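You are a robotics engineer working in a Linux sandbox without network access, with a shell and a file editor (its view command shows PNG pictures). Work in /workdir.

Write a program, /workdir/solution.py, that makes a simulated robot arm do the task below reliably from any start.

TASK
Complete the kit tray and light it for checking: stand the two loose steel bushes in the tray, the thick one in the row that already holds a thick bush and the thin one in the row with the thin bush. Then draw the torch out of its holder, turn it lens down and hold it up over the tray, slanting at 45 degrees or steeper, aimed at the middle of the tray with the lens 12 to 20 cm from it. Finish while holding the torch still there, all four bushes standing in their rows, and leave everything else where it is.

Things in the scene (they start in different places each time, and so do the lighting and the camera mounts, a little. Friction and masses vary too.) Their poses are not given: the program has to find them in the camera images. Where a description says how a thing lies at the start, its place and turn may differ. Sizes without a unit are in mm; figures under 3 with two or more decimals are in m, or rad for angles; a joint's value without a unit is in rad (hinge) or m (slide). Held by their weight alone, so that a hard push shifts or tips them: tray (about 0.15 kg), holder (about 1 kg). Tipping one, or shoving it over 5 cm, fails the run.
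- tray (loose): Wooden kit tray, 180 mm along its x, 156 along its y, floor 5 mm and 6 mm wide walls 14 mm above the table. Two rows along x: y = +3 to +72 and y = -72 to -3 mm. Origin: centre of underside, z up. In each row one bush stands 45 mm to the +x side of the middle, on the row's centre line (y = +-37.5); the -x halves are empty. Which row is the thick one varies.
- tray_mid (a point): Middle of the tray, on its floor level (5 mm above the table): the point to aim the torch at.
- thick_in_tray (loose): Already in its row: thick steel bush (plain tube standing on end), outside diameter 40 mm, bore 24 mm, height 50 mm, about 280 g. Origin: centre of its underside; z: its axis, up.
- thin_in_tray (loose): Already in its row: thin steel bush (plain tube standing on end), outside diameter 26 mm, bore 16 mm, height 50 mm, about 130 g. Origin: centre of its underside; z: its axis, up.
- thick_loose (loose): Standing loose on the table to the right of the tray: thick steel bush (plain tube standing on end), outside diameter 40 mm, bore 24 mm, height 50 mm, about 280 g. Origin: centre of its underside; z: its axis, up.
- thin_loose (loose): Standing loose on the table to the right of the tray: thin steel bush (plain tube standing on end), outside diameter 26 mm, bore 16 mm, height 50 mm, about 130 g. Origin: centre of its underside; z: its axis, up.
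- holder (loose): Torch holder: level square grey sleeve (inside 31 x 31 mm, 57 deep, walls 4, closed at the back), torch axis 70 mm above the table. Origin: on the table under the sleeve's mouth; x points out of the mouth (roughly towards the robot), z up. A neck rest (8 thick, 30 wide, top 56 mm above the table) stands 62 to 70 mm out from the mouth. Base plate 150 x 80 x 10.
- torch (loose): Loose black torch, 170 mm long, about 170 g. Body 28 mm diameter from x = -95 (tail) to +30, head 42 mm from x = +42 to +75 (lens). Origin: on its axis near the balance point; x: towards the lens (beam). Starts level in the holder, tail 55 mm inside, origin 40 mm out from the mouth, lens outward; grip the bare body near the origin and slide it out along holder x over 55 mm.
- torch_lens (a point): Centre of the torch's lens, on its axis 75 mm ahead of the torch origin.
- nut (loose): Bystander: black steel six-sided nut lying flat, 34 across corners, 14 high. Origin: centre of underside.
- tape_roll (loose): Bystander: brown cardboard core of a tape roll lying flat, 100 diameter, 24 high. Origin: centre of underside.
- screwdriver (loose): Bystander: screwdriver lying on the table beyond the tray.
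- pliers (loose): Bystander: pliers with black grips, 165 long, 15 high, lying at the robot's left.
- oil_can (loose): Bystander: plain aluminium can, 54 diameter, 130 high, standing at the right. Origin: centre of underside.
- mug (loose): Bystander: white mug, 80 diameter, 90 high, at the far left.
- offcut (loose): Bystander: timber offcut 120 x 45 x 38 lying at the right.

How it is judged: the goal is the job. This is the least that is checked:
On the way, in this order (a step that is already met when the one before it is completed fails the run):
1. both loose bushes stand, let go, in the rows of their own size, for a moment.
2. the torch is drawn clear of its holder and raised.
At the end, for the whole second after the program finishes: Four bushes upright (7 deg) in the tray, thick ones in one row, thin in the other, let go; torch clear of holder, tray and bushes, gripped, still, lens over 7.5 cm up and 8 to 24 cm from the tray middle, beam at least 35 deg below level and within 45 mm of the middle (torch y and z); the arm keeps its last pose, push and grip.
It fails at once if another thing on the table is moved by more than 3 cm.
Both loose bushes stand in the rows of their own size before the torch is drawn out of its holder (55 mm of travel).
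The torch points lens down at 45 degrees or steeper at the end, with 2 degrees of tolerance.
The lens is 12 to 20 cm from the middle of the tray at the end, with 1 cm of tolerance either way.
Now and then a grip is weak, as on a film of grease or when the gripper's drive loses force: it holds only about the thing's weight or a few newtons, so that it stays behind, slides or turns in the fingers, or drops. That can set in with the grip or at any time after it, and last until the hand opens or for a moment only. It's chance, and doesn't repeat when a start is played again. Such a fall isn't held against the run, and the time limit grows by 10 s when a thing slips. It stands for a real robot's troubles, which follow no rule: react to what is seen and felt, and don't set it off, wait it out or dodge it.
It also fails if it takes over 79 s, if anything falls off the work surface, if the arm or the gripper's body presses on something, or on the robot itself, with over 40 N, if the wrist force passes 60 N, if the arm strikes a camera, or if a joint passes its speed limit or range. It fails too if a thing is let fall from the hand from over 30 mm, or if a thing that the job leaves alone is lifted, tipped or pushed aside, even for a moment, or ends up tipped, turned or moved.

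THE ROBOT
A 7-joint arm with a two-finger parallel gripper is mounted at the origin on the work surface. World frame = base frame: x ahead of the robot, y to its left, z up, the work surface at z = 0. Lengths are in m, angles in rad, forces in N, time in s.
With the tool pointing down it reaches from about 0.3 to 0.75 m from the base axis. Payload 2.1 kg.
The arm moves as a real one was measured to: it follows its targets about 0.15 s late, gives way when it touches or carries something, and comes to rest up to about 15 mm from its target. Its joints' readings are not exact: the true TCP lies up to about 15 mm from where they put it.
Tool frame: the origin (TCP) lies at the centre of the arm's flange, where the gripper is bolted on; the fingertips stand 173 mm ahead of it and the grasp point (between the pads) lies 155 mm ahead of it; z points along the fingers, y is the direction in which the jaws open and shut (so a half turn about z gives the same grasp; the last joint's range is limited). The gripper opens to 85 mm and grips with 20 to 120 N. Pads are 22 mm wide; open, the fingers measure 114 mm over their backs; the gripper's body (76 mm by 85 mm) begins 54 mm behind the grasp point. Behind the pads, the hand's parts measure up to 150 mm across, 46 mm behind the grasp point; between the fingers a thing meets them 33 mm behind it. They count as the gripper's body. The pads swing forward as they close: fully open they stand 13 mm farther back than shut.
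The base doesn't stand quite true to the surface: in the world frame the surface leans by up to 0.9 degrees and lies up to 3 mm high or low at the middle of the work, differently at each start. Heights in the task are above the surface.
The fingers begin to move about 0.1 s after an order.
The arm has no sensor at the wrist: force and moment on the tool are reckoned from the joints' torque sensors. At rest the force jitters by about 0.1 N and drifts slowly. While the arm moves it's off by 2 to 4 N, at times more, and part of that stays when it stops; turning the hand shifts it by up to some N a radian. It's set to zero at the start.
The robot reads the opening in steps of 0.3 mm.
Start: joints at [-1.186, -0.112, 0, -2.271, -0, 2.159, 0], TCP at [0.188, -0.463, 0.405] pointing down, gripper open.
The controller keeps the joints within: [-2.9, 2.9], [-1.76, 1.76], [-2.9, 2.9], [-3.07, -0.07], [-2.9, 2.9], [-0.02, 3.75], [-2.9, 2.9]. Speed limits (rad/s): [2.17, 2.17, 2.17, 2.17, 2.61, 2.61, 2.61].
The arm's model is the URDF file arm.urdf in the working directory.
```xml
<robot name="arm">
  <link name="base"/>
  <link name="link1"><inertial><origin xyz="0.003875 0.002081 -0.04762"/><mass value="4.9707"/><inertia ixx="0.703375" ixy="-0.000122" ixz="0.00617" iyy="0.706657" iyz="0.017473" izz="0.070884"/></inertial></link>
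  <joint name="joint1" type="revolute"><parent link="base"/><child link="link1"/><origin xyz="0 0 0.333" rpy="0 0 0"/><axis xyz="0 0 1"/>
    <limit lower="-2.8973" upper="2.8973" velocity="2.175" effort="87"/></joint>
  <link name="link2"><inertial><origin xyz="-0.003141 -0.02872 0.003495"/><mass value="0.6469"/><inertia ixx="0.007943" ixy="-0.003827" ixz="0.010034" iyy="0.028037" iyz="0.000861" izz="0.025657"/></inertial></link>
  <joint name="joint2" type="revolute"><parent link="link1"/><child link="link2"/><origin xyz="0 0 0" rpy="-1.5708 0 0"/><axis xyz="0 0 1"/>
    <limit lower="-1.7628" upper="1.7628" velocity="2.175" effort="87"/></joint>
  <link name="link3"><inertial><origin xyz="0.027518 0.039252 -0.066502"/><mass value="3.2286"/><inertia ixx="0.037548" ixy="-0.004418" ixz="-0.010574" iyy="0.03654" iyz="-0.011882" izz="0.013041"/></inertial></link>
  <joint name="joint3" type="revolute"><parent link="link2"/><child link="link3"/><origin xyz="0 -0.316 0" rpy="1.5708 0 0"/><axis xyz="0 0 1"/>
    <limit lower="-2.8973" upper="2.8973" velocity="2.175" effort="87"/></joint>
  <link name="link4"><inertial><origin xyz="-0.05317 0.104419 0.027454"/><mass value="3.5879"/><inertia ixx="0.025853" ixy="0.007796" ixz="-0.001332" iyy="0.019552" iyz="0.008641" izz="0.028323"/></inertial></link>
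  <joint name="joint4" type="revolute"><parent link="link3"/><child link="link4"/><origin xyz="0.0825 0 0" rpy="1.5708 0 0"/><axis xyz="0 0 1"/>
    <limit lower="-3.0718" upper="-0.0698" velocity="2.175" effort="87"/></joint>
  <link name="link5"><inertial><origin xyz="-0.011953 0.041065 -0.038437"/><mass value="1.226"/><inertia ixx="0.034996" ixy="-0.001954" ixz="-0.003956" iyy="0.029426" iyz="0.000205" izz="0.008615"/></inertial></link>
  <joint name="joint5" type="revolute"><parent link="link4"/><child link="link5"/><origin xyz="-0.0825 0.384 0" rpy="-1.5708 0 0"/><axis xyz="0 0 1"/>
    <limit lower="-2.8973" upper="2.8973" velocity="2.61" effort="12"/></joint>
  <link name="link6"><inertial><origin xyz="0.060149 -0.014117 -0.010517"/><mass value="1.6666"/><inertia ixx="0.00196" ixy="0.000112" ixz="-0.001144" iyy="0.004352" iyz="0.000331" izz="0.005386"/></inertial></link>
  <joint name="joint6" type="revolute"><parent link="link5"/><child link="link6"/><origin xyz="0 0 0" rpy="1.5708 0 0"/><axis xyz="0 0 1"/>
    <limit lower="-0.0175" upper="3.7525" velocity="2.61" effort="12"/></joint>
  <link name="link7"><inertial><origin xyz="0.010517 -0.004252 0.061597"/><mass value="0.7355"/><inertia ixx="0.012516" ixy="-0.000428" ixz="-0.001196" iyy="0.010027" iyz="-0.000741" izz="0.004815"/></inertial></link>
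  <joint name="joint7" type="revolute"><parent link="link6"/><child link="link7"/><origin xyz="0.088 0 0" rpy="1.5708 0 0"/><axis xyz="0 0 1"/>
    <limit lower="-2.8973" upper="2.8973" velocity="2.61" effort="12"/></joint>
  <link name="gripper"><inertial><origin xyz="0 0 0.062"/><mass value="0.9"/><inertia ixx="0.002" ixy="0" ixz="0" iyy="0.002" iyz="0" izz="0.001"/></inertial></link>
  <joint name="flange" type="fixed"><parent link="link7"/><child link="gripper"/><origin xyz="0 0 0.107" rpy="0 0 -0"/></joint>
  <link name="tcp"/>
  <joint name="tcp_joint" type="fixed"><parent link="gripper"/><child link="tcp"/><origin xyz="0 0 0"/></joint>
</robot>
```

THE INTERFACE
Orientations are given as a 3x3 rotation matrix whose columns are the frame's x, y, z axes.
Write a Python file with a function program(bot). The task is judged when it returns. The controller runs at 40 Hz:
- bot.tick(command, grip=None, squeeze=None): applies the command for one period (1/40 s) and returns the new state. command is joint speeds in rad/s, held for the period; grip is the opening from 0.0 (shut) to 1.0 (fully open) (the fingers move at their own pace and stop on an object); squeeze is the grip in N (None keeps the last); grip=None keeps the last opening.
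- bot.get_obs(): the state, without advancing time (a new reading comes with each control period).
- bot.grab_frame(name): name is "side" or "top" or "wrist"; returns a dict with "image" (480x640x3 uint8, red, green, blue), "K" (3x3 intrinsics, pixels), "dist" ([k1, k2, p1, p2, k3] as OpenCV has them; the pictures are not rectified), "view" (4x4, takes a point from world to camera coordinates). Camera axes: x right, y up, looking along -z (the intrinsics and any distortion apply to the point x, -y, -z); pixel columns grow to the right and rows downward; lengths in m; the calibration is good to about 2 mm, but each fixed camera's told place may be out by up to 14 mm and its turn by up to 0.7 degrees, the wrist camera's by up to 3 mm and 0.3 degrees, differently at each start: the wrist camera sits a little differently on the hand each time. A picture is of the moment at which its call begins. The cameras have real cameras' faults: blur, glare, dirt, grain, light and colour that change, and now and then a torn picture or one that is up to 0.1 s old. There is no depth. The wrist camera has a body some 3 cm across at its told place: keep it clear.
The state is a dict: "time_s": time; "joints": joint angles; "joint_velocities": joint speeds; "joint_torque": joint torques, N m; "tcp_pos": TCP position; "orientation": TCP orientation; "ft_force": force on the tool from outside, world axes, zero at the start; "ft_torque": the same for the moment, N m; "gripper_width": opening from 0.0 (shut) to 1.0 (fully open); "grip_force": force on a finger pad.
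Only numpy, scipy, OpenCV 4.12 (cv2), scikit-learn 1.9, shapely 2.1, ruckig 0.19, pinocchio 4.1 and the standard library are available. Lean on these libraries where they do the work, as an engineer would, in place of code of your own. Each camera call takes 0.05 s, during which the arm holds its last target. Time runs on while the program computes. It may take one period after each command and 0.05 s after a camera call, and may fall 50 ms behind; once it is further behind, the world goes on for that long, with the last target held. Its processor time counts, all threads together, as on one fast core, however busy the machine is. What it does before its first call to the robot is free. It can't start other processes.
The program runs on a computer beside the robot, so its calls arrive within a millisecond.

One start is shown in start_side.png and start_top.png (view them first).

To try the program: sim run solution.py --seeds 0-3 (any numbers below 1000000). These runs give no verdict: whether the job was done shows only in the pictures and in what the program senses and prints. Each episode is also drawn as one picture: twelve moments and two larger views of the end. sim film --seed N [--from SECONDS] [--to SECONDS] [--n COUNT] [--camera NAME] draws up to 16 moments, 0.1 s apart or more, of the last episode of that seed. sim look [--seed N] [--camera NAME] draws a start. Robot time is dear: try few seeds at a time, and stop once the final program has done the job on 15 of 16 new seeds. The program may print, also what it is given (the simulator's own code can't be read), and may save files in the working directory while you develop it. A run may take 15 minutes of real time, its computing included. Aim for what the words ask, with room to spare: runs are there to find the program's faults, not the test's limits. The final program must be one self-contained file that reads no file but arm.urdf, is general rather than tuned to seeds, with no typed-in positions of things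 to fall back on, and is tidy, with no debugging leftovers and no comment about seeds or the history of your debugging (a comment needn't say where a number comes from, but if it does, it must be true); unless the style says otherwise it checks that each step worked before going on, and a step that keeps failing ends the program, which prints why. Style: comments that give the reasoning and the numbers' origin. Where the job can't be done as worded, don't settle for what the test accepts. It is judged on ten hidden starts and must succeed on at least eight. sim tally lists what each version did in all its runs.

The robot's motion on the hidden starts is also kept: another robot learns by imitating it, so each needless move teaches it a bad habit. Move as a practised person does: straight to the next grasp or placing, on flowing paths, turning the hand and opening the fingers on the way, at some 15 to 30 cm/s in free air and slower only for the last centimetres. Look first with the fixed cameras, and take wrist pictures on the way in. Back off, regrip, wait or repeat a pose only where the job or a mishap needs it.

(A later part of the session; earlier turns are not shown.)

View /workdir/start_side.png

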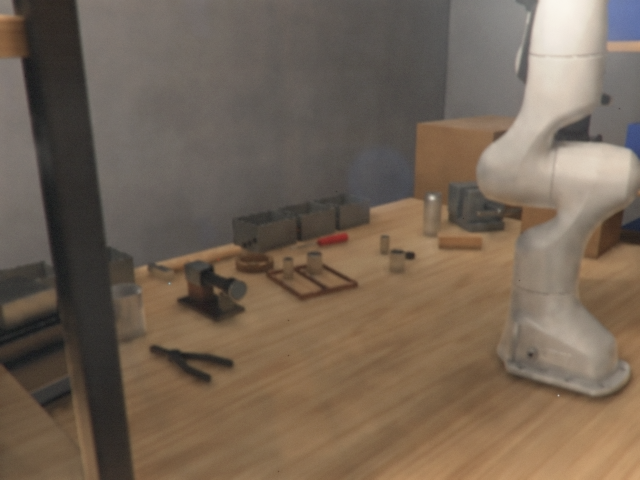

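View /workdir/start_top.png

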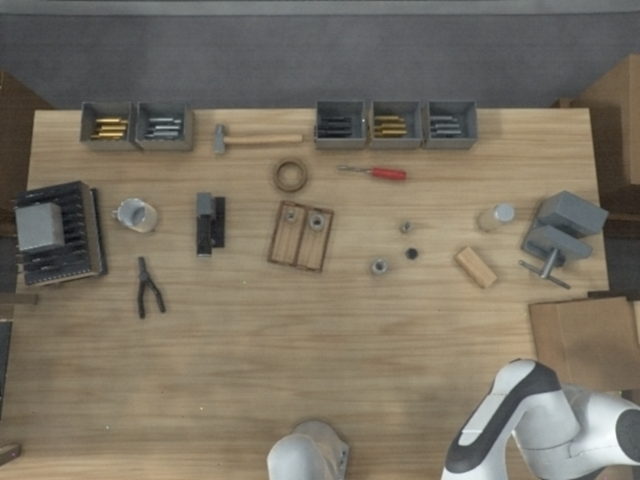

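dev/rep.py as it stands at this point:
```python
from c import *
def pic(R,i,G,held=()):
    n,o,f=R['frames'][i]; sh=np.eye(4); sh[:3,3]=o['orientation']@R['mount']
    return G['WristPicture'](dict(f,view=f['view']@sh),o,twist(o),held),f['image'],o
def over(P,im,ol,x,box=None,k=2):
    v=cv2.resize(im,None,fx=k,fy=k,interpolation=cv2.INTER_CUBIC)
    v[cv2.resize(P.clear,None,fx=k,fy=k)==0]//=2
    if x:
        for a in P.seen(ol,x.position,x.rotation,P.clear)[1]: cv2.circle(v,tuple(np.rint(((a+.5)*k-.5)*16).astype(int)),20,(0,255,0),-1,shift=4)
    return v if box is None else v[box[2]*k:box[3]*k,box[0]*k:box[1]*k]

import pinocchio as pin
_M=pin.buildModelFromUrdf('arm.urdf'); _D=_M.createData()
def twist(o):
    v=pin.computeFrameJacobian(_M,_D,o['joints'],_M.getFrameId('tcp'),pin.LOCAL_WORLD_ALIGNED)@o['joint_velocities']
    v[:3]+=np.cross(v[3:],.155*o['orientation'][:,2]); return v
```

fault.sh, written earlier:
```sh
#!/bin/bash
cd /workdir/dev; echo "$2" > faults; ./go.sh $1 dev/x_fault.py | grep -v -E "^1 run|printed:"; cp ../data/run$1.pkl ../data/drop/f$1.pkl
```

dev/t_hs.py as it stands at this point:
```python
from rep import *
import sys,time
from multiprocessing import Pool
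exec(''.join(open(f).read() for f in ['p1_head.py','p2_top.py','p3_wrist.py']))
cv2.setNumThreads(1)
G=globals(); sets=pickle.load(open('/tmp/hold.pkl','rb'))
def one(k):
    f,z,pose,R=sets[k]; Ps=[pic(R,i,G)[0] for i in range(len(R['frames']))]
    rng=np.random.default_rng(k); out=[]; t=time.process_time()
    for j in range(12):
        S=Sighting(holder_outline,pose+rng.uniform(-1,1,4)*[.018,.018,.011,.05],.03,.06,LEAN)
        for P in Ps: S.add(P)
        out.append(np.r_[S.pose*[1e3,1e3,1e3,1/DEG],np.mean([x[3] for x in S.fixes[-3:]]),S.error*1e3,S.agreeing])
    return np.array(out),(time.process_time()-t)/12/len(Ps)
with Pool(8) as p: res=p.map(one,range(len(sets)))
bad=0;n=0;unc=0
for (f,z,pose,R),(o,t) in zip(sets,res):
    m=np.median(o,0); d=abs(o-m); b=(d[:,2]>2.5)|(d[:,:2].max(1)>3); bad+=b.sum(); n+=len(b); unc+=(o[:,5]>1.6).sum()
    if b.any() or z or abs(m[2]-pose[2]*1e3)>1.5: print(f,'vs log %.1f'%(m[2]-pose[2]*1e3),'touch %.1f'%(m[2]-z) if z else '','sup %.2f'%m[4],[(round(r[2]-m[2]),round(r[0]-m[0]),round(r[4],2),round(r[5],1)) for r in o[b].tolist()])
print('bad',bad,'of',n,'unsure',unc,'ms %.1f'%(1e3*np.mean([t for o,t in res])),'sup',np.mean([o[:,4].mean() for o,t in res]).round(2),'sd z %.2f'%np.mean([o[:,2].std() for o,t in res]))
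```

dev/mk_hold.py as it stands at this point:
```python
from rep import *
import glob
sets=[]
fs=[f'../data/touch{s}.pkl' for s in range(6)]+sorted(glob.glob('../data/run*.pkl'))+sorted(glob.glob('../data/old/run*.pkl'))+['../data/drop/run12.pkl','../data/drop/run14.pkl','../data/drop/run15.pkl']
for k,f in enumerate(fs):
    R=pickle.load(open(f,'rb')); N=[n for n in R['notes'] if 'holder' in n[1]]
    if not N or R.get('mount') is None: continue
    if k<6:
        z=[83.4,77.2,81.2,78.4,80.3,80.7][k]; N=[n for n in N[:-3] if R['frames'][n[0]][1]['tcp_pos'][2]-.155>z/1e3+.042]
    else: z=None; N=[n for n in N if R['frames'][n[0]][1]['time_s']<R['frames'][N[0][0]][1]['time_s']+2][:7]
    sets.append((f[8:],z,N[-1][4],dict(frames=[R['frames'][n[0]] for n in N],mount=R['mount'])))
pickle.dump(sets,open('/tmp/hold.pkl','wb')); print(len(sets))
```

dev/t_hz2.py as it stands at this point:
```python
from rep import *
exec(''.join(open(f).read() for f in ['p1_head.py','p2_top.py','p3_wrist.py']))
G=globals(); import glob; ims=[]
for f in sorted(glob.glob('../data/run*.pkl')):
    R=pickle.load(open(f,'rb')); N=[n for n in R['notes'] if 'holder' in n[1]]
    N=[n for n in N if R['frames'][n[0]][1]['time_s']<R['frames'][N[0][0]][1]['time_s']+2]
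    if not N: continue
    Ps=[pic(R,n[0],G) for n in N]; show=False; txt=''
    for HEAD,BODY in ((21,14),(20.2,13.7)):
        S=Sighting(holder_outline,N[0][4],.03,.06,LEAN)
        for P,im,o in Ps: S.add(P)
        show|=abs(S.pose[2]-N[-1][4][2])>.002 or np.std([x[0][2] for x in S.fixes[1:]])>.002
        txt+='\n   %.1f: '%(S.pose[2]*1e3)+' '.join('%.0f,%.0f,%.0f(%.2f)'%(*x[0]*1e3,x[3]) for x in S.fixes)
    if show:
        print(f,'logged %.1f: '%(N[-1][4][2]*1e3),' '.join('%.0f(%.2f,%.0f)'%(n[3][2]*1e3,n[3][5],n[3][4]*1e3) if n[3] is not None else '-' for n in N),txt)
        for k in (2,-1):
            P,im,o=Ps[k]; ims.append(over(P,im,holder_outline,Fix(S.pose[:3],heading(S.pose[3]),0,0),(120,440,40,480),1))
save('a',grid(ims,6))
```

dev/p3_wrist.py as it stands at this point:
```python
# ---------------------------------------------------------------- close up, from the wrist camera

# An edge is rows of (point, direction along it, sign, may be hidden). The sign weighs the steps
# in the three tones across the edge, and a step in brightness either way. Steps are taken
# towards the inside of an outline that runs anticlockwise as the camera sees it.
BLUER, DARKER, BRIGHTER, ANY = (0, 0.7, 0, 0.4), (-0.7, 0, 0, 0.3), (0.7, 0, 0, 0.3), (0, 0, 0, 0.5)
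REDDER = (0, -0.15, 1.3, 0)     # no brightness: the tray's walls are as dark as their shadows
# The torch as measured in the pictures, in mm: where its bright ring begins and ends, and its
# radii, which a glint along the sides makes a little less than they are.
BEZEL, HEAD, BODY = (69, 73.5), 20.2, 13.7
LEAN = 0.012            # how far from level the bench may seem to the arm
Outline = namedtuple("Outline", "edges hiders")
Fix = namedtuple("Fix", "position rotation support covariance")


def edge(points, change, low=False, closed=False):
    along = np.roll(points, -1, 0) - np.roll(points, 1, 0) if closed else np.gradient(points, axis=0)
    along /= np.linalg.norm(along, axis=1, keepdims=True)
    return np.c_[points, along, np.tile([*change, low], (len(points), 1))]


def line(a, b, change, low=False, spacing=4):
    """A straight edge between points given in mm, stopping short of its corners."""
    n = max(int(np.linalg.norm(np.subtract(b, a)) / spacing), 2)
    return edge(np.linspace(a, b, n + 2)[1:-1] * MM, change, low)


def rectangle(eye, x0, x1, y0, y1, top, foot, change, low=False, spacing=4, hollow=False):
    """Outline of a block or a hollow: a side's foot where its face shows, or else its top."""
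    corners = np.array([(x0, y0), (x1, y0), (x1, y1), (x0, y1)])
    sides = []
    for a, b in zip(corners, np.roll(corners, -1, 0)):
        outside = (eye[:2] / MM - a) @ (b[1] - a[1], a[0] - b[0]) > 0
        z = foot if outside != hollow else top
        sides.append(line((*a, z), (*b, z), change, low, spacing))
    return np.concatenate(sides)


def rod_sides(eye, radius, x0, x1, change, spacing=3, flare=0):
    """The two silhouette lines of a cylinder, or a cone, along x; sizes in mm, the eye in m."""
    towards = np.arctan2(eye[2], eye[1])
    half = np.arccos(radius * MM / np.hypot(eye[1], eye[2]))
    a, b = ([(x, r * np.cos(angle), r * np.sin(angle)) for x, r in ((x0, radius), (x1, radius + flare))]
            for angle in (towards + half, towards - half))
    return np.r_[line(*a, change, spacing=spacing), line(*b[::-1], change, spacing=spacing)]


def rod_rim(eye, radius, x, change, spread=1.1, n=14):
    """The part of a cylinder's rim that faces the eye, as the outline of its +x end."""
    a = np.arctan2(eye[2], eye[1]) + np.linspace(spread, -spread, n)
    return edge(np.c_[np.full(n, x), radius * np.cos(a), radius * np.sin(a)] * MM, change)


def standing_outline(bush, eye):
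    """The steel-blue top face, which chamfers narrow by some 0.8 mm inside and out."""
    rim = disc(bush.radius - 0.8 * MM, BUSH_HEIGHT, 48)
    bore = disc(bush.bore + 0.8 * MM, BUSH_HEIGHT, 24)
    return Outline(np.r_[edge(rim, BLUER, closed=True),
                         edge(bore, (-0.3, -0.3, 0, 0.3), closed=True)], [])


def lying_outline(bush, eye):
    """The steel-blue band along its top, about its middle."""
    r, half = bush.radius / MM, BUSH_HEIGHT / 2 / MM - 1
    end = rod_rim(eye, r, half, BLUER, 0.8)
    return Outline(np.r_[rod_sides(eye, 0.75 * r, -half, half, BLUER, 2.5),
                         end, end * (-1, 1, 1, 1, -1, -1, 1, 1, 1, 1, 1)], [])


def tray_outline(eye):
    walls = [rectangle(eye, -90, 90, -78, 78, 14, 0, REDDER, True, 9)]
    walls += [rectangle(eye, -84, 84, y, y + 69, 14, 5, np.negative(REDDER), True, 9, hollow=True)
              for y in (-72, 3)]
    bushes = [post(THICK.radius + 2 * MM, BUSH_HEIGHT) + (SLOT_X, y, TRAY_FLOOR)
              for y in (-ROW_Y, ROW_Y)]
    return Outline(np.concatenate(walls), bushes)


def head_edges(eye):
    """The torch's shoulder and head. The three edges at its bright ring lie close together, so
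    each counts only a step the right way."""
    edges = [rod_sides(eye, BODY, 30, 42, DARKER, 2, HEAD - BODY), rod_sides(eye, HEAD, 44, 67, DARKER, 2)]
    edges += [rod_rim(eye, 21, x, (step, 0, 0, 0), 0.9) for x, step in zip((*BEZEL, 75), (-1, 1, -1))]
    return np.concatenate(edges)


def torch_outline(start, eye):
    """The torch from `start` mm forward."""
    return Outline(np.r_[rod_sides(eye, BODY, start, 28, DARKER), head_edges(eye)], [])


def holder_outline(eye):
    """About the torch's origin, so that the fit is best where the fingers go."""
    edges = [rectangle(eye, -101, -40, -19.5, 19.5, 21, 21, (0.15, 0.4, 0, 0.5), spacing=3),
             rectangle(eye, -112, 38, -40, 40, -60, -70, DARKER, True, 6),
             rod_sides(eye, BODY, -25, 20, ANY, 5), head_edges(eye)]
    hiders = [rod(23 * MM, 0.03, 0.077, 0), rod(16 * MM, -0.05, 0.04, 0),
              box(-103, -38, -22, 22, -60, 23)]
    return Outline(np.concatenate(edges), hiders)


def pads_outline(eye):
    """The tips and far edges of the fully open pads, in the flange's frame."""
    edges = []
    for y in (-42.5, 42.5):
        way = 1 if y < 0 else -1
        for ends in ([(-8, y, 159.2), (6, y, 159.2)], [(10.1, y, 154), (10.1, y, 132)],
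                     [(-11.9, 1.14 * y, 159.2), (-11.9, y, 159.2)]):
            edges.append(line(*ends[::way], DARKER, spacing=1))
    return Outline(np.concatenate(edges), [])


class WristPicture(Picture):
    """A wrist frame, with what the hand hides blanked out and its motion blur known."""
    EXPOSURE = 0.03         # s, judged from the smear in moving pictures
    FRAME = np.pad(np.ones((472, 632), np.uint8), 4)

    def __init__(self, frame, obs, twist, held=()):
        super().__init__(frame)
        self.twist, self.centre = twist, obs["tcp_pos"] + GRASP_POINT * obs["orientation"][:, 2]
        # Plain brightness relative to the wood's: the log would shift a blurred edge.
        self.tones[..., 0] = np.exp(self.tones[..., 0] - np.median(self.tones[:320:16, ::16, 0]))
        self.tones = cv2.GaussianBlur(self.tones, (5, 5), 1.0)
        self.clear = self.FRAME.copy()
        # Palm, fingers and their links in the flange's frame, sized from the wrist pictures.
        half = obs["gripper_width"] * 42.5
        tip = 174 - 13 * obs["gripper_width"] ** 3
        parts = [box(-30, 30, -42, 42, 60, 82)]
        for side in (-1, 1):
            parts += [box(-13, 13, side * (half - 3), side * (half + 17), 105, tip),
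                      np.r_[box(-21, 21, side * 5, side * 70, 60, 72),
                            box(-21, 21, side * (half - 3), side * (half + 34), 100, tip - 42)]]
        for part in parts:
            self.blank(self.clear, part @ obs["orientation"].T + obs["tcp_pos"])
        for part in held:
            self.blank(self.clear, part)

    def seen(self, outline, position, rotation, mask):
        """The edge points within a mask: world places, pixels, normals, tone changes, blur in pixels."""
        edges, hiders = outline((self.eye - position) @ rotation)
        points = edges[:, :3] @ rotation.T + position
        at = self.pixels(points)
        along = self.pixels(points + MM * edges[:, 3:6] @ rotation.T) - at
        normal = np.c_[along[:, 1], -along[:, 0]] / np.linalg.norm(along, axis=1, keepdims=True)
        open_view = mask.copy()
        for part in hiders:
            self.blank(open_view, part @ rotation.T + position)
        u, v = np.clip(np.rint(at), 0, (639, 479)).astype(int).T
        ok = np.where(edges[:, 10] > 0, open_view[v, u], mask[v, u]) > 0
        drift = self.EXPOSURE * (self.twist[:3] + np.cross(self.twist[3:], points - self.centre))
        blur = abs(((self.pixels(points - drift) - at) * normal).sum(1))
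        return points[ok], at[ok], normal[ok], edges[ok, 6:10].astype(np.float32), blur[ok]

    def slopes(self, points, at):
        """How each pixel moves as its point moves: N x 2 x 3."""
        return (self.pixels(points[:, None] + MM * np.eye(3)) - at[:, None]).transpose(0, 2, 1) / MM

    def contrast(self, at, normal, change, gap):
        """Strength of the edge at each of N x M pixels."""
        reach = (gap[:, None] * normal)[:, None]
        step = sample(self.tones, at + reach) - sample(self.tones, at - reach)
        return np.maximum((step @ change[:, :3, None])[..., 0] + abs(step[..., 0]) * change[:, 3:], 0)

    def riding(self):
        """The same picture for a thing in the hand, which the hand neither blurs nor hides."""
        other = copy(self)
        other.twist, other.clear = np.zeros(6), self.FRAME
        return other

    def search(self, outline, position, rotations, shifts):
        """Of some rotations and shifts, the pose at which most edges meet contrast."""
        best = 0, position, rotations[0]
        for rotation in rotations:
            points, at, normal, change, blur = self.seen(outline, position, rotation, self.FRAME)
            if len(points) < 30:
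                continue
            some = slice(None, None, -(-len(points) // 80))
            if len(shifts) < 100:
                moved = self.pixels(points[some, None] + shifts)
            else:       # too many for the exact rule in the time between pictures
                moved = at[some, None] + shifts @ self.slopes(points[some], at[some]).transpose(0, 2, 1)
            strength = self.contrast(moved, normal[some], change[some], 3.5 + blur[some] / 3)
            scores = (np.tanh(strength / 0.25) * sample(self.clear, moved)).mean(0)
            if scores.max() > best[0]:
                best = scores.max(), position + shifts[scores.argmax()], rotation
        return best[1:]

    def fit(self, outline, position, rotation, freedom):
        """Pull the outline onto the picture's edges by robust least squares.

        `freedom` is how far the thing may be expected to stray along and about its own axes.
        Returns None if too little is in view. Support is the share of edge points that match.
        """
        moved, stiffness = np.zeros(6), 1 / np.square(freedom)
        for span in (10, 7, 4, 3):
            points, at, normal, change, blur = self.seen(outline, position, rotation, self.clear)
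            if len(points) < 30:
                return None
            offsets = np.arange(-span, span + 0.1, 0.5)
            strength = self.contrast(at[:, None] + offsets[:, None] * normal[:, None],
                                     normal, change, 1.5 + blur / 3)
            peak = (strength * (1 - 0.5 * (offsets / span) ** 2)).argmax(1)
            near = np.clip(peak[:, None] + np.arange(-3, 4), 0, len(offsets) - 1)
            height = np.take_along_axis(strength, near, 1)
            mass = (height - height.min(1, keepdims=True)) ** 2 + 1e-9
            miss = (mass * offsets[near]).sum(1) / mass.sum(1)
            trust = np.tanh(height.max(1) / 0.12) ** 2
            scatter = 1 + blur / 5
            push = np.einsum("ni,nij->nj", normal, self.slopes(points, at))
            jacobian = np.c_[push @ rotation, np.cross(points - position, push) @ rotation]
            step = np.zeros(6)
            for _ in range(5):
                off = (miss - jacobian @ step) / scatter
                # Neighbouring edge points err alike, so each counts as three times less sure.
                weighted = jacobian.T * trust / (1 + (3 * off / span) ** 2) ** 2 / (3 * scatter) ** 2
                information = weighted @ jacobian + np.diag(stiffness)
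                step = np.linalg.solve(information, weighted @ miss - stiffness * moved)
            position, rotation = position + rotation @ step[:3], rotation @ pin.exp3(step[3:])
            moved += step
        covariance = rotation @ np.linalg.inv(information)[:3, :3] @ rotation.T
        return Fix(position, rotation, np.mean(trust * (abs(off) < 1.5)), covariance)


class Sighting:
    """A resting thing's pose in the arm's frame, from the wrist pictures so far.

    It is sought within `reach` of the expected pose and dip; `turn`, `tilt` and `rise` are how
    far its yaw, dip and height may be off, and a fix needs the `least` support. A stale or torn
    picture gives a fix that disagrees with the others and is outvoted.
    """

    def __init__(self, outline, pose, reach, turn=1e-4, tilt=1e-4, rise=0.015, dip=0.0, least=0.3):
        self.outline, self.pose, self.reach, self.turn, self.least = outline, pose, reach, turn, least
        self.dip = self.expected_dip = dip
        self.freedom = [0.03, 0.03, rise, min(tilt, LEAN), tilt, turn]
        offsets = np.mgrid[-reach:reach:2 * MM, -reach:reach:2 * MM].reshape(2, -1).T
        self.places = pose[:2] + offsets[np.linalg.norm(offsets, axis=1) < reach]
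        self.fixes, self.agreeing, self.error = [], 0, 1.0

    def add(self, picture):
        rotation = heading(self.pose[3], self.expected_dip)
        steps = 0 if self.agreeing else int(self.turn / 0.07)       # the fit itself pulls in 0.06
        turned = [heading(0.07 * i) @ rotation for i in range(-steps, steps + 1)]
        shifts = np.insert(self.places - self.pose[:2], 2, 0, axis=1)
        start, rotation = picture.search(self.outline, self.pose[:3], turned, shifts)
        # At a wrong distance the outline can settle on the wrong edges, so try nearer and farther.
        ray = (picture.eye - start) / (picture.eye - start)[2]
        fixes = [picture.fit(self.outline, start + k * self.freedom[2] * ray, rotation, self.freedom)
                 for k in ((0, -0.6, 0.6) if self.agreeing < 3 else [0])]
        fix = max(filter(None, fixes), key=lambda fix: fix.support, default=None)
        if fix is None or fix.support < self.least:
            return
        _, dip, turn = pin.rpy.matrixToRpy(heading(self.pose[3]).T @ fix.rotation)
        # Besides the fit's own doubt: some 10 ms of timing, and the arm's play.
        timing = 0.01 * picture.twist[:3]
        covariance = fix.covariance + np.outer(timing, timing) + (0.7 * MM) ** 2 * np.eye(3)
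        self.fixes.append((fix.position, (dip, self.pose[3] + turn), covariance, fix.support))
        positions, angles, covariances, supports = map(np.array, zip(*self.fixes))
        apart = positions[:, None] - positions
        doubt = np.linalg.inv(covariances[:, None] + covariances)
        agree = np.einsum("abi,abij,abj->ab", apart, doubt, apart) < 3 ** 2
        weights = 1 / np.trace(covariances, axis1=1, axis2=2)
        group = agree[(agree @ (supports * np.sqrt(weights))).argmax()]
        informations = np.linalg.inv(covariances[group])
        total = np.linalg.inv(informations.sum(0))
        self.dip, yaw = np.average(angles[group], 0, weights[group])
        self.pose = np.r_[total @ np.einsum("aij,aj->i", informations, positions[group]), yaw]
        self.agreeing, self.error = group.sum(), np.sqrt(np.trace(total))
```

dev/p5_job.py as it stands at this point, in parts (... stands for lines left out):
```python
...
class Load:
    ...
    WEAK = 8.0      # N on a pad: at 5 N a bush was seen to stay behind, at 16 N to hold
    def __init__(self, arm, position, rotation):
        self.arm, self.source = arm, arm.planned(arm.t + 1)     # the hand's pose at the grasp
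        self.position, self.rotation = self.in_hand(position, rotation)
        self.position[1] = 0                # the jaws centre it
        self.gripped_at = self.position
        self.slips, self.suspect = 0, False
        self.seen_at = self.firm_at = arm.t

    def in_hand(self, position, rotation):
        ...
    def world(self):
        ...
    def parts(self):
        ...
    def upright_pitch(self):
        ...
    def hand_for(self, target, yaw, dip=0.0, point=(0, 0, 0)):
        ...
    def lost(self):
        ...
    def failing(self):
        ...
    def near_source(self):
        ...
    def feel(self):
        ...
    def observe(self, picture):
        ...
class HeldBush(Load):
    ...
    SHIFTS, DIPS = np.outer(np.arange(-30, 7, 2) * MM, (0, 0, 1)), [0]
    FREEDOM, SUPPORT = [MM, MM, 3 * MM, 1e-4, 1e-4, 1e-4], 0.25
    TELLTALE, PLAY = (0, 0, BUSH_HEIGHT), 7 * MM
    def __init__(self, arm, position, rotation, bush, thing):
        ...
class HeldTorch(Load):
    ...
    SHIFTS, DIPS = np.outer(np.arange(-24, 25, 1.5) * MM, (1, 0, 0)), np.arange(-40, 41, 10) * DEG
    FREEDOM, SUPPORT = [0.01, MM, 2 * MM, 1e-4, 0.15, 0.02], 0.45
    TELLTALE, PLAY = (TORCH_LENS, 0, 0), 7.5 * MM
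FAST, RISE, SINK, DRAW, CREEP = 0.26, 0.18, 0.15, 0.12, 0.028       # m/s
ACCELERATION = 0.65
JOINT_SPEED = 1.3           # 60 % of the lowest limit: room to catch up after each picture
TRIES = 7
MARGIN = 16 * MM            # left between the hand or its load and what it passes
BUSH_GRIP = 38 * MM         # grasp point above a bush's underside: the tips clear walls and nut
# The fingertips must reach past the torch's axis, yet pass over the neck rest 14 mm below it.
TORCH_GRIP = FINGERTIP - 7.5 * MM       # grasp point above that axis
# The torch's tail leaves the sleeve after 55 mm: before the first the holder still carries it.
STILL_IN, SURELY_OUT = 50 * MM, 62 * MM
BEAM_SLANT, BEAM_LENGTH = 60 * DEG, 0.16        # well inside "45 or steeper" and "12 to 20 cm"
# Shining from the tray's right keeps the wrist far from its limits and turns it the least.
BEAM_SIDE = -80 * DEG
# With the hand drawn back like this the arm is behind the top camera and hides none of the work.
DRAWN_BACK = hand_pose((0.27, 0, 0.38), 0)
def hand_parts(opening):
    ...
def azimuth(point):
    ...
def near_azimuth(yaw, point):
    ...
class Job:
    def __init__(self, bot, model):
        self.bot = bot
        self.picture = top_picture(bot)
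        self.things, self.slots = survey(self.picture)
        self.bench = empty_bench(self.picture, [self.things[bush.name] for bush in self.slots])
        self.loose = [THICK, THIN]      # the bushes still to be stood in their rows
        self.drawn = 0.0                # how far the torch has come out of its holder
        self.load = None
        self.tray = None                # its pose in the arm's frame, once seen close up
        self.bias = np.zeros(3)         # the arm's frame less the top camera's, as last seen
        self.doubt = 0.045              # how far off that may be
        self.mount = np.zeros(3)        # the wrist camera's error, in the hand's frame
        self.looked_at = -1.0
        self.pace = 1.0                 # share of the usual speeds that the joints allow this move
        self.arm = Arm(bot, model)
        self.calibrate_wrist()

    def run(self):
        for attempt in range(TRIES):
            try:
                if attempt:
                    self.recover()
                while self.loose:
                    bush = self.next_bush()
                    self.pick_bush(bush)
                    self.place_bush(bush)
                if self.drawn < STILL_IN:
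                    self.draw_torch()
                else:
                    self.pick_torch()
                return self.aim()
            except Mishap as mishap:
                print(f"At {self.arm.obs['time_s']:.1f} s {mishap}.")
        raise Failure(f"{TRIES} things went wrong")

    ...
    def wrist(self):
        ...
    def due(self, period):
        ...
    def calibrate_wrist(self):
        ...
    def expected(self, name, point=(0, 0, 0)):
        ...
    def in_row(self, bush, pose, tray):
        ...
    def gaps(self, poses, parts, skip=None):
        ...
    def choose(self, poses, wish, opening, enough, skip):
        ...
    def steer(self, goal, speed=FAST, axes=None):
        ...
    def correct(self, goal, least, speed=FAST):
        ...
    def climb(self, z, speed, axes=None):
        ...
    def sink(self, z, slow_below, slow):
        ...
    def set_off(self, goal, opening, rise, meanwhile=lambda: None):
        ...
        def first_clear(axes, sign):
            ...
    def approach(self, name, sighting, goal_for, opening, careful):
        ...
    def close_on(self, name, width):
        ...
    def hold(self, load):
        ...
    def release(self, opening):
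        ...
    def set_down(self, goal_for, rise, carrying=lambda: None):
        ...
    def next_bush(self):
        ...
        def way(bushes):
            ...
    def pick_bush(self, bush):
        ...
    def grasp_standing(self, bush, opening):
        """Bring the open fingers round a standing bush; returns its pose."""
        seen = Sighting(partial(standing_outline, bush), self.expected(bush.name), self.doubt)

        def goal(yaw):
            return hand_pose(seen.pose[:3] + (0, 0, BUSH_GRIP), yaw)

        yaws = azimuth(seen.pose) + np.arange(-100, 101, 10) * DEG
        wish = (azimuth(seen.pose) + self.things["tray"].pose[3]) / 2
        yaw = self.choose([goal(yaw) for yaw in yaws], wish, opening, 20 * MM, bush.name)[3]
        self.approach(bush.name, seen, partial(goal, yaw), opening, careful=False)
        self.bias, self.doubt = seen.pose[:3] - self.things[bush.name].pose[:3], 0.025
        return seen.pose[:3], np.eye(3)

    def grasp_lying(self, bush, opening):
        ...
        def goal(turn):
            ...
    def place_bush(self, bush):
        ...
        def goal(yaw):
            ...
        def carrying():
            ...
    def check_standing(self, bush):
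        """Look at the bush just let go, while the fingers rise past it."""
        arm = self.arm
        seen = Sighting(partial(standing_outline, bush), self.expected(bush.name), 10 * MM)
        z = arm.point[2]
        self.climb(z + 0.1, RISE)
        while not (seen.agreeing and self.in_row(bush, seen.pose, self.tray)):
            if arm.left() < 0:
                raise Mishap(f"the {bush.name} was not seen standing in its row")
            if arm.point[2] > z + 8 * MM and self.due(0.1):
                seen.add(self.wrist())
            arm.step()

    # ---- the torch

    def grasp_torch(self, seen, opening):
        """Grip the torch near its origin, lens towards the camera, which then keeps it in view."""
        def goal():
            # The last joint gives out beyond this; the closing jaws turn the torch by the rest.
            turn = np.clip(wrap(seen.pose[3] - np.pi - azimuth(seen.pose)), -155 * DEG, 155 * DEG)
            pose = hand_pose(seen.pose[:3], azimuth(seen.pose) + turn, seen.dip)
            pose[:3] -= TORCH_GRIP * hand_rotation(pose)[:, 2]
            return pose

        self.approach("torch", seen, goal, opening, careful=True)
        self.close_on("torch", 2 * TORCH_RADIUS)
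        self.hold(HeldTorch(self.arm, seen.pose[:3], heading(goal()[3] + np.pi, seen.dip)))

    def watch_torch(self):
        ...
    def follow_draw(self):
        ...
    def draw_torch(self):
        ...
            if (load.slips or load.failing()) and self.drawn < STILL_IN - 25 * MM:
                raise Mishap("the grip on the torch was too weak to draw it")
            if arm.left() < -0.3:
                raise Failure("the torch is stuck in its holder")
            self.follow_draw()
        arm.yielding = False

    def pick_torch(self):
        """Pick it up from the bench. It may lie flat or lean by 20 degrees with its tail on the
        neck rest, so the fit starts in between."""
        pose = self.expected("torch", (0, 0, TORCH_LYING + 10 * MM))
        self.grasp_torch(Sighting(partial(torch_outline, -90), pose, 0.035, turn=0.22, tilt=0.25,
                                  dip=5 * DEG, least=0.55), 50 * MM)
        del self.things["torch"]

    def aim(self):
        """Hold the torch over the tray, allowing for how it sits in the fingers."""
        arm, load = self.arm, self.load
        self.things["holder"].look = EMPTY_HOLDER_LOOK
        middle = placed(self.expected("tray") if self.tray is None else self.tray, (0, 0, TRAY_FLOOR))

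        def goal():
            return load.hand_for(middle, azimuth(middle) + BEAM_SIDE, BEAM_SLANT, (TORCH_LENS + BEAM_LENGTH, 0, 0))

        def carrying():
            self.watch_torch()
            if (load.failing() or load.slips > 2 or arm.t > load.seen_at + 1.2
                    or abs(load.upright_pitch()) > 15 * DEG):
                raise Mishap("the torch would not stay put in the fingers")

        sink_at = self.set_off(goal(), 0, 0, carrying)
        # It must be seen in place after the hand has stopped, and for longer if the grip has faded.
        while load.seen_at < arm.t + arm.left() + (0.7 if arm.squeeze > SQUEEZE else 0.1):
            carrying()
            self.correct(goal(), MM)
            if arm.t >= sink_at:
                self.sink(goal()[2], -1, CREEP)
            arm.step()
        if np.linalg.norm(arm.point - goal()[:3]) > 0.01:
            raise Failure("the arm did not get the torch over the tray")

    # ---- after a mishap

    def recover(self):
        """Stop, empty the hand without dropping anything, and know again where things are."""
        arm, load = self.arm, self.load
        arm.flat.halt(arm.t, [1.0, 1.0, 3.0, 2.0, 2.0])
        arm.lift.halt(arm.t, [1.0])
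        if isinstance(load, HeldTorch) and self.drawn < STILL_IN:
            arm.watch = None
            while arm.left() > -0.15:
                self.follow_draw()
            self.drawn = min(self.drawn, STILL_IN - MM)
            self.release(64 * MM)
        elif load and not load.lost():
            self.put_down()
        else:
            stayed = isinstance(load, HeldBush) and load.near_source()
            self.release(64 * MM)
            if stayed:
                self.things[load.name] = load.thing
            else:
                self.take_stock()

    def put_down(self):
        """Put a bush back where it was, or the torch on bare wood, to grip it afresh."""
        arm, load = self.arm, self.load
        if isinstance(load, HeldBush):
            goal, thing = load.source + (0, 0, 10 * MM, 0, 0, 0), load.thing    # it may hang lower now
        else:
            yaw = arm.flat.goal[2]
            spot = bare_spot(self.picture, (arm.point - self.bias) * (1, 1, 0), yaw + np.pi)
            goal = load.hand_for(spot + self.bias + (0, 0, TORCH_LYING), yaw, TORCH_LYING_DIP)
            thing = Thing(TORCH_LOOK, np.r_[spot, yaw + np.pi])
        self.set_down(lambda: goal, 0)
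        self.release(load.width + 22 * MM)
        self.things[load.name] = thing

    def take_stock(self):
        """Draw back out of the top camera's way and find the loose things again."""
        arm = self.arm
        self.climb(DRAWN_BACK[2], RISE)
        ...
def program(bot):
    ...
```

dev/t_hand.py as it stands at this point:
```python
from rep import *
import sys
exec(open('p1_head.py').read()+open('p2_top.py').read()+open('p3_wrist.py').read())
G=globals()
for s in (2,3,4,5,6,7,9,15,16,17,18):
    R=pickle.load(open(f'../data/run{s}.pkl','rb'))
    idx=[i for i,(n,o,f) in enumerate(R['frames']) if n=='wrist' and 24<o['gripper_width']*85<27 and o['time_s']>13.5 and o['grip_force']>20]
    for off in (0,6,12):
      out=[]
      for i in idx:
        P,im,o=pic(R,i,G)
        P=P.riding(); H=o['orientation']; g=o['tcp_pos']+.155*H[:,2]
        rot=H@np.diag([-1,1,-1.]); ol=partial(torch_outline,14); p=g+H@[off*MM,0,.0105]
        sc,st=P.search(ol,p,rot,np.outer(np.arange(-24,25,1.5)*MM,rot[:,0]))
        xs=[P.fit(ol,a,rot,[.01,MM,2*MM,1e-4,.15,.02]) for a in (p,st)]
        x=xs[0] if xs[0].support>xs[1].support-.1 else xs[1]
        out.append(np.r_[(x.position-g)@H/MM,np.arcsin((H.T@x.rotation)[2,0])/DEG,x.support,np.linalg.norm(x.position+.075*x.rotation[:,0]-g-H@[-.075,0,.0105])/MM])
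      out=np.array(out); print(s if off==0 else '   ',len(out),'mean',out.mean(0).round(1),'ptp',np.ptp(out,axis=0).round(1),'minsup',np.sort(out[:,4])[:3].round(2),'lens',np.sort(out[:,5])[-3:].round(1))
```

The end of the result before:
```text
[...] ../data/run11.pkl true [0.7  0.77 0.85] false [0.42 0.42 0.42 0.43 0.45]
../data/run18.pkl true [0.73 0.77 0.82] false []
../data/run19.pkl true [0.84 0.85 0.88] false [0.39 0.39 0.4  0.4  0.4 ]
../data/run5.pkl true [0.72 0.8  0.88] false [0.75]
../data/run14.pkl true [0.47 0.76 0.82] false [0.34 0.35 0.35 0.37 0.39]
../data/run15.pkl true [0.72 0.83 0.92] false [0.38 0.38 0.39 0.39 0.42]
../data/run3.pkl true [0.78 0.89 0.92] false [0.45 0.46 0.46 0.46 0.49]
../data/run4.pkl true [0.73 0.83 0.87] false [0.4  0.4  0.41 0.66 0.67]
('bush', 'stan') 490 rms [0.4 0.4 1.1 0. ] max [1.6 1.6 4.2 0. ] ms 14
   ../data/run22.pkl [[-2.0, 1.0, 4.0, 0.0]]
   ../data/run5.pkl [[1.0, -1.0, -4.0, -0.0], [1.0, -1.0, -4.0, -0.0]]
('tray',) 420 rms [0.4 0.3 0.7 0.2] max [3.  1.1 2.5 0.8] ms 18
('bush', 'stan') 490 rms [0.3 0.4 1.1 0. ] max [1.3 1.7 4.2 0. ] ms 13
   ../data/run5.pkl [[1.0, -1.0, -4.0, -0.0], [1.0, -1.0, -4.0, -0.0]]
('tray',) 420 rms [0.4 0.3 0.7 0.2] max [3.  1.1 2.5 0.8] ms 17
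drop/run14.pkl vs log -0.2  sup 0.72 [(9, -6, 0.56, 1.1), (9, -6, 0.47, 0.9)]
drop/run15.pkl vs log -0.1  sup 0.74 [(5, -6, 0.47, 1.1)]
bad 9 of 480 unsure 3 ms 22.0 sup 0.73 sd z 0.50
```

```bash
cd /workdir/dev; export OMP_NUM_THREADS=1 OPENBLAS_NUM_THREADS=1; python3 t_hs.py | cut -c1-220 | grep -v "\[\]"; cat > t_h3.py <<'E'
from rep import *
exec(''.join(open(f).read() for f in ['p1_head.py','p2_top.py','p3_wrist.py']))
G=globals(); sets=pickle.load(open('/tmp/hold.pkl','rb'))
for k,(f,z,pose,R) in enumerate(sets):
    if f not in ('drop/run14.pkl','run20.pkl','drop/run15.pkl','run5.pkl','run16.pkl'): continue
    Ps=[pic(R,i,G)[0] for i in range(len(R['frames']))]; rng=np.random.default_rng(k)
    for j in range(12):
        d=rng.uniform(-1,1,4)*[.018,.018,.011,.05]; S=Sighting(holder_outline,pose+d,.03,.06,LEAN)
        for P in Ps: S.add(P)
        if j==0 or abs(S.pose-pose)[:3].max()>.003: print(f,(d*1e3).round(0),' '.join('%.0f,%.0f,%.0f(%.2f)'%(*(x[0]-pose[:3])*1e3,x[3]) for x in S.fixes))
E
python3 t_h3.py
```

```text
run13.pkl vs log 0.0  sup 0.69 [(11, -1, 0.6, 1.7)]
run14.pkl vs log -0.1  sup 0.73 [(9, -6, 0.46, 0.9)]
run16.pkl vs log -0.2  sup 0.77 [(10, -6, 0.58, 1.2)]
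run20.pkl vs log -0.1  sup 0.71 [(-2, 5, 0.42, 1.7)]
run5.pkl vs log -0.3  sup 0.74 [(9, -5, 0.42, 1.0), (9, -5, 0.42, 1.0)]
drop/run14.pkl vs log -0.2  sup 0.72 [(9, -6, 0.56, 1.1), (9, -6, 0.47, 0.9)]
drop/run15.pkl vs log -0.1  sup 0.74 [(5, -6, 0.47, 1.1)]
bad 9 of 480 unsure 3 ms 21.3 sup 0.73 sd z 0.50
run16.pkl [12. -5.  4. 36.] -9,-7,3(0.58) -8,-6,13(0.61) 0,-0,0(0.77) 0,-0,-0(0.79) -0,0,-0(0.77) -0,0,-0(0.77)
run16.pkl [ 17.   9.   9. -16.] -2,-2,12(0.66) -8,-6,13(0.61) -6,-3,11(0.57) -7,-1,10(0.51) -6,-2,9(0.47) -0,0,0(0.77)
run20.pkl [ -3.  15.  -5. -44.] -1,-1,4(0.72) 1,-1,-0(0.68) 0,-0,-0(0.72) -0,0,0(0.70) -0,0,0(0.71) -1,0,0(0.71)
run20.pkl [10.  1. -1. 45.] 2,-9,6(0.60) 4,-8,-1(0.55) 5,-7,-2(0.49) 5,-7,-2(0.40) -3,5,-1(0.36)
run5.pkl [-6. -3.  2.  1.] -2,-3,13(0.71) -7,-5,11(0.51) 0,-1,0(0.73) 0,0,-0(0.73) -0,1,-0(0.75) -1,1,-1(0.76)
run5.pkl [-11. -10.  -8.  32.] -1,-2,8(0.69) -7,-5,11(0.51) -6,-2,10(0.57) -6,-1,9(0.45) -6,-0,8(0.42) -6,-0,7(0.40)
run5.pkl [-11.  -8.  -7.  30.] -1,-2,9(0.70) -7,-5,11(0.51) -6,-2,10(0.57) -6,-1,9(0.45) -6,-0,8(0.42) -6,-0,7(0.40)
drop/run14.pkl [-1. -9.  5. 13.] -1,-3,7(0.67) 0,-1,1(0.68) 1,-1,0(0.74) 0,0,-0(0.72) 0,0,-0(0.72) -0,0,-0(0.71)
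drop/run14.pkl [ 8.  6. -2.  2.] -2,-3,13(0.67) -8,-4,14(0.53) -6,-2,10(0.57) -6,-0,9(0.50) -6,-0,8(0.46) -0,0,-0(0.71)
drop/run14.pkl [  1.   4.   3. -31.] -2,-4,14(0.67) -8,-3,13(0.54) -6,-2,10(0.57) -6,-0,9(0.49) -6,0,8(0.46) -6,-0,7(0.45)
drop/run15.pkl [  0.   1.  -8. -19.] -1,-1,11(0.60) -8,-1,12(0.50) 0,-0,-1(0.74) 0,0,-0(0.74) -0,1,-0(0.77) -0,1,0(0.71)
drop/run15.pkl [ 17.  -1.   6. -26.] -3,-2,21(0.63) -2,-1,24(0.58) 0,-0,1(0.74) -6,1,7(0.55) -6,0,5(0.44) -6,0,4(0.42)
```

```bash
cd /workdir/dev; export OMP_NUM_THREADS=1 OPENBLAS_NUM_THREADS=1; python3 - <<'E'
s=open('p3_wrist.py').read()
a=s.index("        # At a wrong distance"); b=s.index("        if fix is None or fix.support < self.least")
s=s[:a]+'''        fix = picture.fit(self.outline, start, rotation, self.freedom)
        if fix and fix.support < 0.7:
            # At a wrong distance the outline settles on the wrong edges, so try nearer and farther.
            ray = 0.6 * self.freedom[2] * (picture.eye - start) / (picture.eye - start)[2]
            others = [picture.fit(self.outline, *picture.search(self.outline, fix.position + step, [fix.rotation],
                                                                self.NEARBY), self.freedom) for step in (-ray, ray)]
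            fix = max(filter(None, [fix, *others]), key=lambda f: f.support)
'''+s[b:]
s=s.replace('''    def __init__(self, outline, pose, reach,''','''    NEARBY = np.mgrid[-8:9:2, -8:9:2, 0:1].reshape(3, -1).T * MM

    def __init__(self, outline, pose, reach,''').replace('''is outvoted.
    """

    NEARBY''','''is outvoted.
    """
    NEARBY''')
open('p3_wrist.py','w').write(s)
E
sed -i 's/range(12)/range(20)/; s#/12/#/20/#' t_hs.py; python3 t_hs.py | cut -c1-220 | grep -v "\[\]"; sed -i 's/(supports \* np.sqrt(weights))/(supports ** 3 * np.sqrt(weights))/' p3_wrist.py;  python3 t_hs.py | cut -c1-220 ; python3 t_bs.py 0.55 | grep -v true| cut -c1-250
```

```text
run20.pkl vs log -0.1  sup 0.71 [(-2, 5, 0.48, 1.7)]
bad 1 of 800 unsure 1 ms 18.9 sup 0.74 sd z 0.10
touch0.pkl vs log -0.7 touch -2.1 sup 0.79 []
touch1.pkl vs log 0.0 touch -0.3 sup 0.72 []
touch2.pkl vs log -0.8 touch -1.0 sup 0.72 []
touch3.pkl vs log -0.4 touch -1.6 sup 0.75 []
touch4.pkl vs log 0.2 touch -0.9 sup 0.75 []
touch5.pkl vs log -0.3 touch -1.4 sup 0.70 []
run18.pkl vs log -1.5  sup 0.68 []
run20.pkl vs log -0.1  sup 0.71 [(-2, 5, 0.48, 1.7)]
old/run5.pkl vs log -1.7  sup 0.70 []
bad 1 of 800 unsure 1 ms 18.5 sup 0.74 sd z 0.10
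('bush', 'stan') 490 rms [0.3 0.3 0.8 0. ] max [0.9 1.4 3.  0. ] ms 9
('tray',) 420 rms [0.3 0.3 0.7 0.2] max [1.5 1.9 3.2 0.9] ms 16
```

```bash
cd /workdir/dev; export OMP_NUM_THREADS=1 OPENBLAS_NUM_THREADS=1; python3 - <<'E'
s=open('p5_job.py').read()
s=s.replace('''                if self.drawn < STILL_IN:
                    self.draw_torch()
                else:
                    self.pick_torch()
                return self.aim()
''','''                if not self.load:
                    self.pick_torch()
                if self.drawn < STILL_IN:
                    self.draw_torch()
                return self.aim()
''')
s=s.replace("TORCH_GRIP = FINGERTIP - 7.5 * MM ","TORCH_GRIP = FINGERTIP - 7 * MM   ")
s=s.replace("self.expected(bush.name), self.doubt)","self.expected(bush.name), self.doubt, least=0.55)")
s=s.replace("self.expected(bush.name), 10 * MM)","self.expected(bush.name), 10 * MM, least=0.55)")
a=s.index("    def grasp_torch"); b=s.index("    def aim")
s=s[:a]+'''    def pick_torch(self):
        """Grip the torch near its origin, lens towards the camera, which then keeps it in view."""
        fallen = "torch" in self.things
        if fallen:      # flat, or leaning by 20 degrees with its tail on the neck rest
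            pose, opening = self.expected("torch", (0, 0, TORCH_LYING + 10 * MM)), 50 * MM
            seen = Sighting(partial(torch_outline, -90), pose, 0.035, turn=0.22, tilt=0.25, dip=5 * DEG, least=0.55)
        elif self.drawn:
            raise Failure("the torch is half out of its holder and could not be gripped again")
        else:
            pose, opening = self.expected("holder", TORCH_IN_HOLDER), 64 * MM
            seen = Sighting(holder_outline, pose, 0.035, turn=0.06, tilt=LEAN)

        def goal():
            # The last joint gives out beyond this; the closing jaws turn the torch by the rest.
            turn = np.clip(wrap(seen.pose[3] - np.pi - azimuth(seen.pose)), -155 * DEG, 155 * DEG)
            hand = hand_pose(seen.pose[:3], azimuth(seen.pose) + turn, seen.dip)
            hand[:3] -= TORCH_GRIP * hand_rotation(hand)[:, 2]
            return hand

        self.approach("torch", seen, goal, opening, careful=True)
        self.close_on("torch", 2 * TORCH_RADIUS)
        self.hold(HeldTorch(self.arm, seen.pose[:3], heading(goal()[3] + np.pi, seen.dip)))
        if fallen:
            del self.things["torch"]
        else:
            self.bias, self.seat = self.bias + seen.pose[:3] - pose[:3], seen.pose

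    def watch_torch(self):
        if self.due(0.2):
            self.load.observe(self.wrist())

    def follow_draw(self):
        """One period of the draw, keeping count of how far the torch itself has come."""
        self.watch_torch()
        self.arm.step()
        self.drawn = (self.load.world()[0] - self.seat[:3]) @ heading(self.seat[3])[:, 0]

    def along_holder(self, distance):
        """The hand's pose with the grasp point so far out from where the torch's origin was."""
        return np.r_[placed(self.seat, (distance, 0, TORCH_GRIP)), self.load.source[3:]]

    def draw_torch(self):
        arm, load = self.arm, self.load
        arm.yielding = True
        self.climb(self.along_holder(0)[2] + MM, CREEP)     # takes its weight off the neck rest
        while self.drawn < SURELY_OUT:
            self.correct(self.along_holder(85 * MM + load.position[0]), MM, DRAW)
            # The hand needs 25 mm to stop; later than that the torch has to come right out.
            if (load.slips or load.failing()) and self.drawn < STILL_IN - 25 * MM:
                raise Mishap("the grip on the torch was too weak to draw it")
            if arm.left() < -0.3:
                raise Failure("the torch is stuck in its holder")
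            self.follow_draw()
        arm.yielding = False

    def regrip_in_holder(self):
        """Open the fingers, slide them back to the torch's origin and close them again."""
        arm, load = self.arm, self.load
        arm.watch = None
        while arm.left() > -0.15:
            self.follow_draw()
        self.drawn = min(self.drawn, STILL_IN - MM)
        goal, (position, rotation) = self.along_holder(self.drawn), load.world()
        self.release(45 * MM)
        self.steer(goal, DRAW)
        arm.run(lambda: arm.left() < 0.1)
        self.close_on("torch", 2 * TORCH_RADIUS)
        self.hold(HeldTorch(arm, position, rotation))

'''+s[b:]
s=s.replace('''            arm.watch = None
            while arm.left() > -0.15:
                self.follow_draw()
            self.drawn = min(self.drawn, STILL_IN - MM)
            self.release(64 * MM)
        elif''','''            self.regrip_in_holder()
        elif''')
s=s.replace('''        self.drawn = 0.0                # how far the torch has come out of its holder
''','''        self.seat = None                # the torch's pose in its holder, in the arm's frame
        self.drawn = 0.0                # how far it has come out
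''')
s=s.replace('''        self.gripped_at = self.position
''','')
s=s.replace('''        """Stop, empty the hand without dropping anything, and know again where things are."""''','''        """Stop, let go without dropping anything, and know again where things are."""''')
open('p5_job.py','w').write(s)
s=open('t_hand.py').read()
s=s.replace("for off in (0,6,12):","for off in (0,12):").replace("(2,3,4,5,6,7,9,15,16,17,18)","(2,3,4,5,6,7,9,16,17,18,19,20,21,22)")
a=s.index("        sc,st=P.search"); b=s.index("        out.append")
s=s[:a]+"        x=P.fit(ol,*P.search(ol,p,[rot],np.outer(np.arange(-24,25,1.5)*MM,rot[:,0])),[.01,MM,2*MM,1e-4,.15,.02])\n"+s[b:]
open('t_hand.py','w').write(s)
E
python3 t_hand.py
./fault.sh 12 "{3:('weak',0.15),4:('weak',1.5)}"
./fault.sh 14 "{3:('drop',0.72)}"
```

```text
2 18 mean [-0.5  0.  10.7  0.9  0.7  1.9] ptp [6.4 0.3 0.9 2.6 0.6 5.7] minsup [0.24 0.57 0.59] lens [3.4 3.5 6.3]
    18 mean [-0.5  0.  10.7  0.9  0.7  1.9] ptp [6.4 0.3 0.9 2.6 0.6 5.7] minsup [0.24 0.57 0.59] lens [3.4 3.5 6.3]
3 17 mean [ 0.1  0.2 10.6  1.8  0.8  2.5] ptp [0.9 0.3 0.8 3.7 0.2 4.8] minsup [0.63 0.68 0.69] lens [4.3 4.3 5.2]
    17 mean [ 0.1  0.2 10.6  1.8  0.8  2.5] ptp [0.9 0.3 0.8 3.7 0.2 4.8] minsup [0.63 0.68 0.69] lens [4.3 4.3 5.2]
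4 13 mean [-1.1  0.2 10.1  0.2  0.8  1.4] ptp [0.5 0.8 0.8 1.6 0.3 0.7] minsup [0.65 0.65 0.7 ] lens [1.6 1.7 1.9]
    13 mean [-1.1  0.2 10.1  0.2  0.8  1.4] ptp [0.5 0.8 0.8 1.6 0.3 0.7] minsup [0.65 0.65 0.7 ] lens [1.6 1.7 1.9]
5 15 mean [-0.6 -0.  10.6  0.8  0.8  1.7] ptp [0.9 0.4 1.1 3.5 0.2 2.8] minsup [0.7  0.71 0.71] lens [3.3 3.4 3.7]
    15 mean [-0.6 -0.  10.6  0.8  0.8  1.7] ptp [0.9 0.4 1.1 3.5 0.2 2.8] minsup [0.7  0.71 0.71] lens [3.3 3.4 3.7]
6 14 mean [-0.9  0.1 10.   0.5  0.8  1.6] ptp [0.7 0.3 1.3 2.2 0.2 1.7] minsup [0.74 0.74 0.74] lens [2.1 2.1 2.6]
    14 mean [-0.9  0.1 10.   0.5  0.8  1.6] ptp [0.7 0.3 1.3 2.2 0.2 1.7] minsup [0.74 0.74 0.74] lens [2.1 2.1 2.6]
7 15 mean [-0.   0.1 10.2  1.6  0.8  1.9] ptp [0.8 0.3 1.1 2.7 0.2 3.6] minsup [0.69 0.73 0.75] lens [3.7 3.7 3.9]
    15 mean [-0.   0.1 10.2  1.6  0.8  1.9] ptp [0.8 0.3 1.1 2.7 0.2 3.6] minsup [0.69 0.73 0.75] lens [3.7 3.7 3.9]
9 16 mean [-0.8  0.  10.2  0.1  0.7  1.6] ptp [3.4 0.5 1.2 2.1 0.4 3.2] minsup [0.43 0.58 0.59] lens [2.  2.1 4. ]
    16 mean [-0.8  0.  10.2  0.1  0.7  1.6] ptp [3.4 0.5 1.2 2.1 0.4 3.2] minsup [0.43 0.58 0.59] lens [2.  2.1 4. ]
16 10 mean [-1.5  0.1 10.  -0.5  0.8  2.2] ptp [0.8 0.5 0.6 2.2 0.2 1.5] minsup [0.73 0.76 0.77] lens [2.7 2.9 2.9]
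    10 mean [-1.5  0.1 10.  -0.5  0.8  2.2] ptp [0.8 0.5 0.6 2.2 0.2 1.5] minsup [0.73 0.76 0.77] lens [2.7 2.9 2.9]
17 14 mean [-1.5  0.3  9.6  0.6  0.9  2.5] ptp [8.  1.  2.  5.4 0.5 8.7] minsup [0.4  0.82 0.85] lens [4.3 4.5 9.8]
    14 mean [-1.5  0.3  9.6  0.6  0.9  2.5] ptp [8.  1.  2.  5.4 0.5 8.7] minsup [0.4  0.82 0.85] lens [4.3 4.5 9.8]
18 14 mean [-0.6 -0.1 10.7  1.7  0.8  3.3] ptp [7.4 0.4 1.  4.1 0.2 5.6] minsup [0.64 0.69 0.73] lens [4.9 5.4 7.2]
    14 mean [-0.6 -0.1 10.7  1.7  0.8  3.3] ptp [7.4 0.4 1.  4.1 0.2 5.6] minsup [0.64 0.69 0.73] lens [4.9 5.4 7.2]
19 15 mean [ 0.2 -0.  10.1  0.6  0.8  1.8] ptp [1.3 0.3 1.3 3.9 0.3 3.2] minsup [0.59 0.63 0.63] lens [2.5 2.6 3.7]
    15 mean [ 0.2 -0.  10.1  0.6  0.8  1.8] ptp [1.3 0.3 1.3 3.9 0.3 3.2] minsup [0.59 0.63 0.63] lens [2.5 2.6 3.7]
20 16 mean [-1.4  0.2 10.7  1.6  0.8  2.9] ptp [0.6 0.2 1.2 2.8 0.3 3.4] minsup [0.67 0.74 0.74] lens [4.4 4.8 5.2]
    16 mean [-1.4  0.2 10.7  1.6  0.8  2.9] ptp [0.6 0.2 1.2 2.8 0.3 3.4] minsup [0.67 0.74 0.74] lens [4.4 4.8 5.2]
21 2 mean [-0.3  0.1 10.9  1.2  0.6  2. ] ptp [0.  0.  0.1 0.  0.  0.1] minsup [0.64 0.65] lens [2.  2.1]
    2 mean [-0.3  0.1 10.9  1.2  0.6  2. ] ptp [0.  0.  0.1 0.  0.  0.1] minsup [0.64 0.65] lens [2.  2.1]
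22 16 mean [-1.2  0.2  9.4 -1.7  0.8  3.6] ptp [0.8 0.3 1.2 2.3 0.1 3.3] minsup [0.73 0.74 0.76] lens [4.9 5.  5.2]
    16 mean [-1.2  0.2  9.4 -1.7  0.8  3.6] ptp [0.8 0.3 1.2 2.3 0.1 3.3] minsup [0.73 0.74 0.76] lens [4.9 5.  5.2]
seed 12: ran (27.57 s, 0.72 s of it while the program computed)
  peaks (forces smoothed over 0.04 s; joint_speed as a share of its limit): {'wrist_N': 8.15, 'joint_speed': 0.53}
      grip 1 3.17 w 24.6
      grip 2 9.37 w 37.8
      grip 3 15.72 w 25.6
    At 16.0 s the grip on the torch was too weak to draw it.
      grip 4 16.97 w 25.6
      slip seen 17.09 torch [-0.7  0.1 13.2] -5.3
    At 18.7 s the torch would not stay put in the fingers.
      grip 5 23.09 w 25.9
      in-hand: ++++++++++++++?-+++++++++++++++++++ maxF 18 min grip [59, 59, 61, 0, 118, 120, 120, 0, 59, 59, 59, 59]
seed 12 drawn, picture: /workdir/pics/film_74_12.png
seed 14: ran (28.36 s, 1.28 s of it while the program computed)
  peaks (forces smoothed over 0.04 s; joint_speed as a share of its limit): {'wrist_N': 6.43, 'joint_speed': 0.47}
      grip 1 3.43 w 24.6
      grip 2 9.21 w 38.4
      grip 3 15.98 w 25.6
    At 17.0 s the torch would not stay put in the fingers.
    At 17.3 s the torch slipped from the fingers.
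      grip 4 24.12 w 26.3
      in-hand: ++++++++++++++?-++++++++++++ maxF 8 min grip [59, 59, 58, 0, 60, 0, 59, 59, 59]
seed 14 drawn, picture: /workdir/pics/film_75_14.png
```

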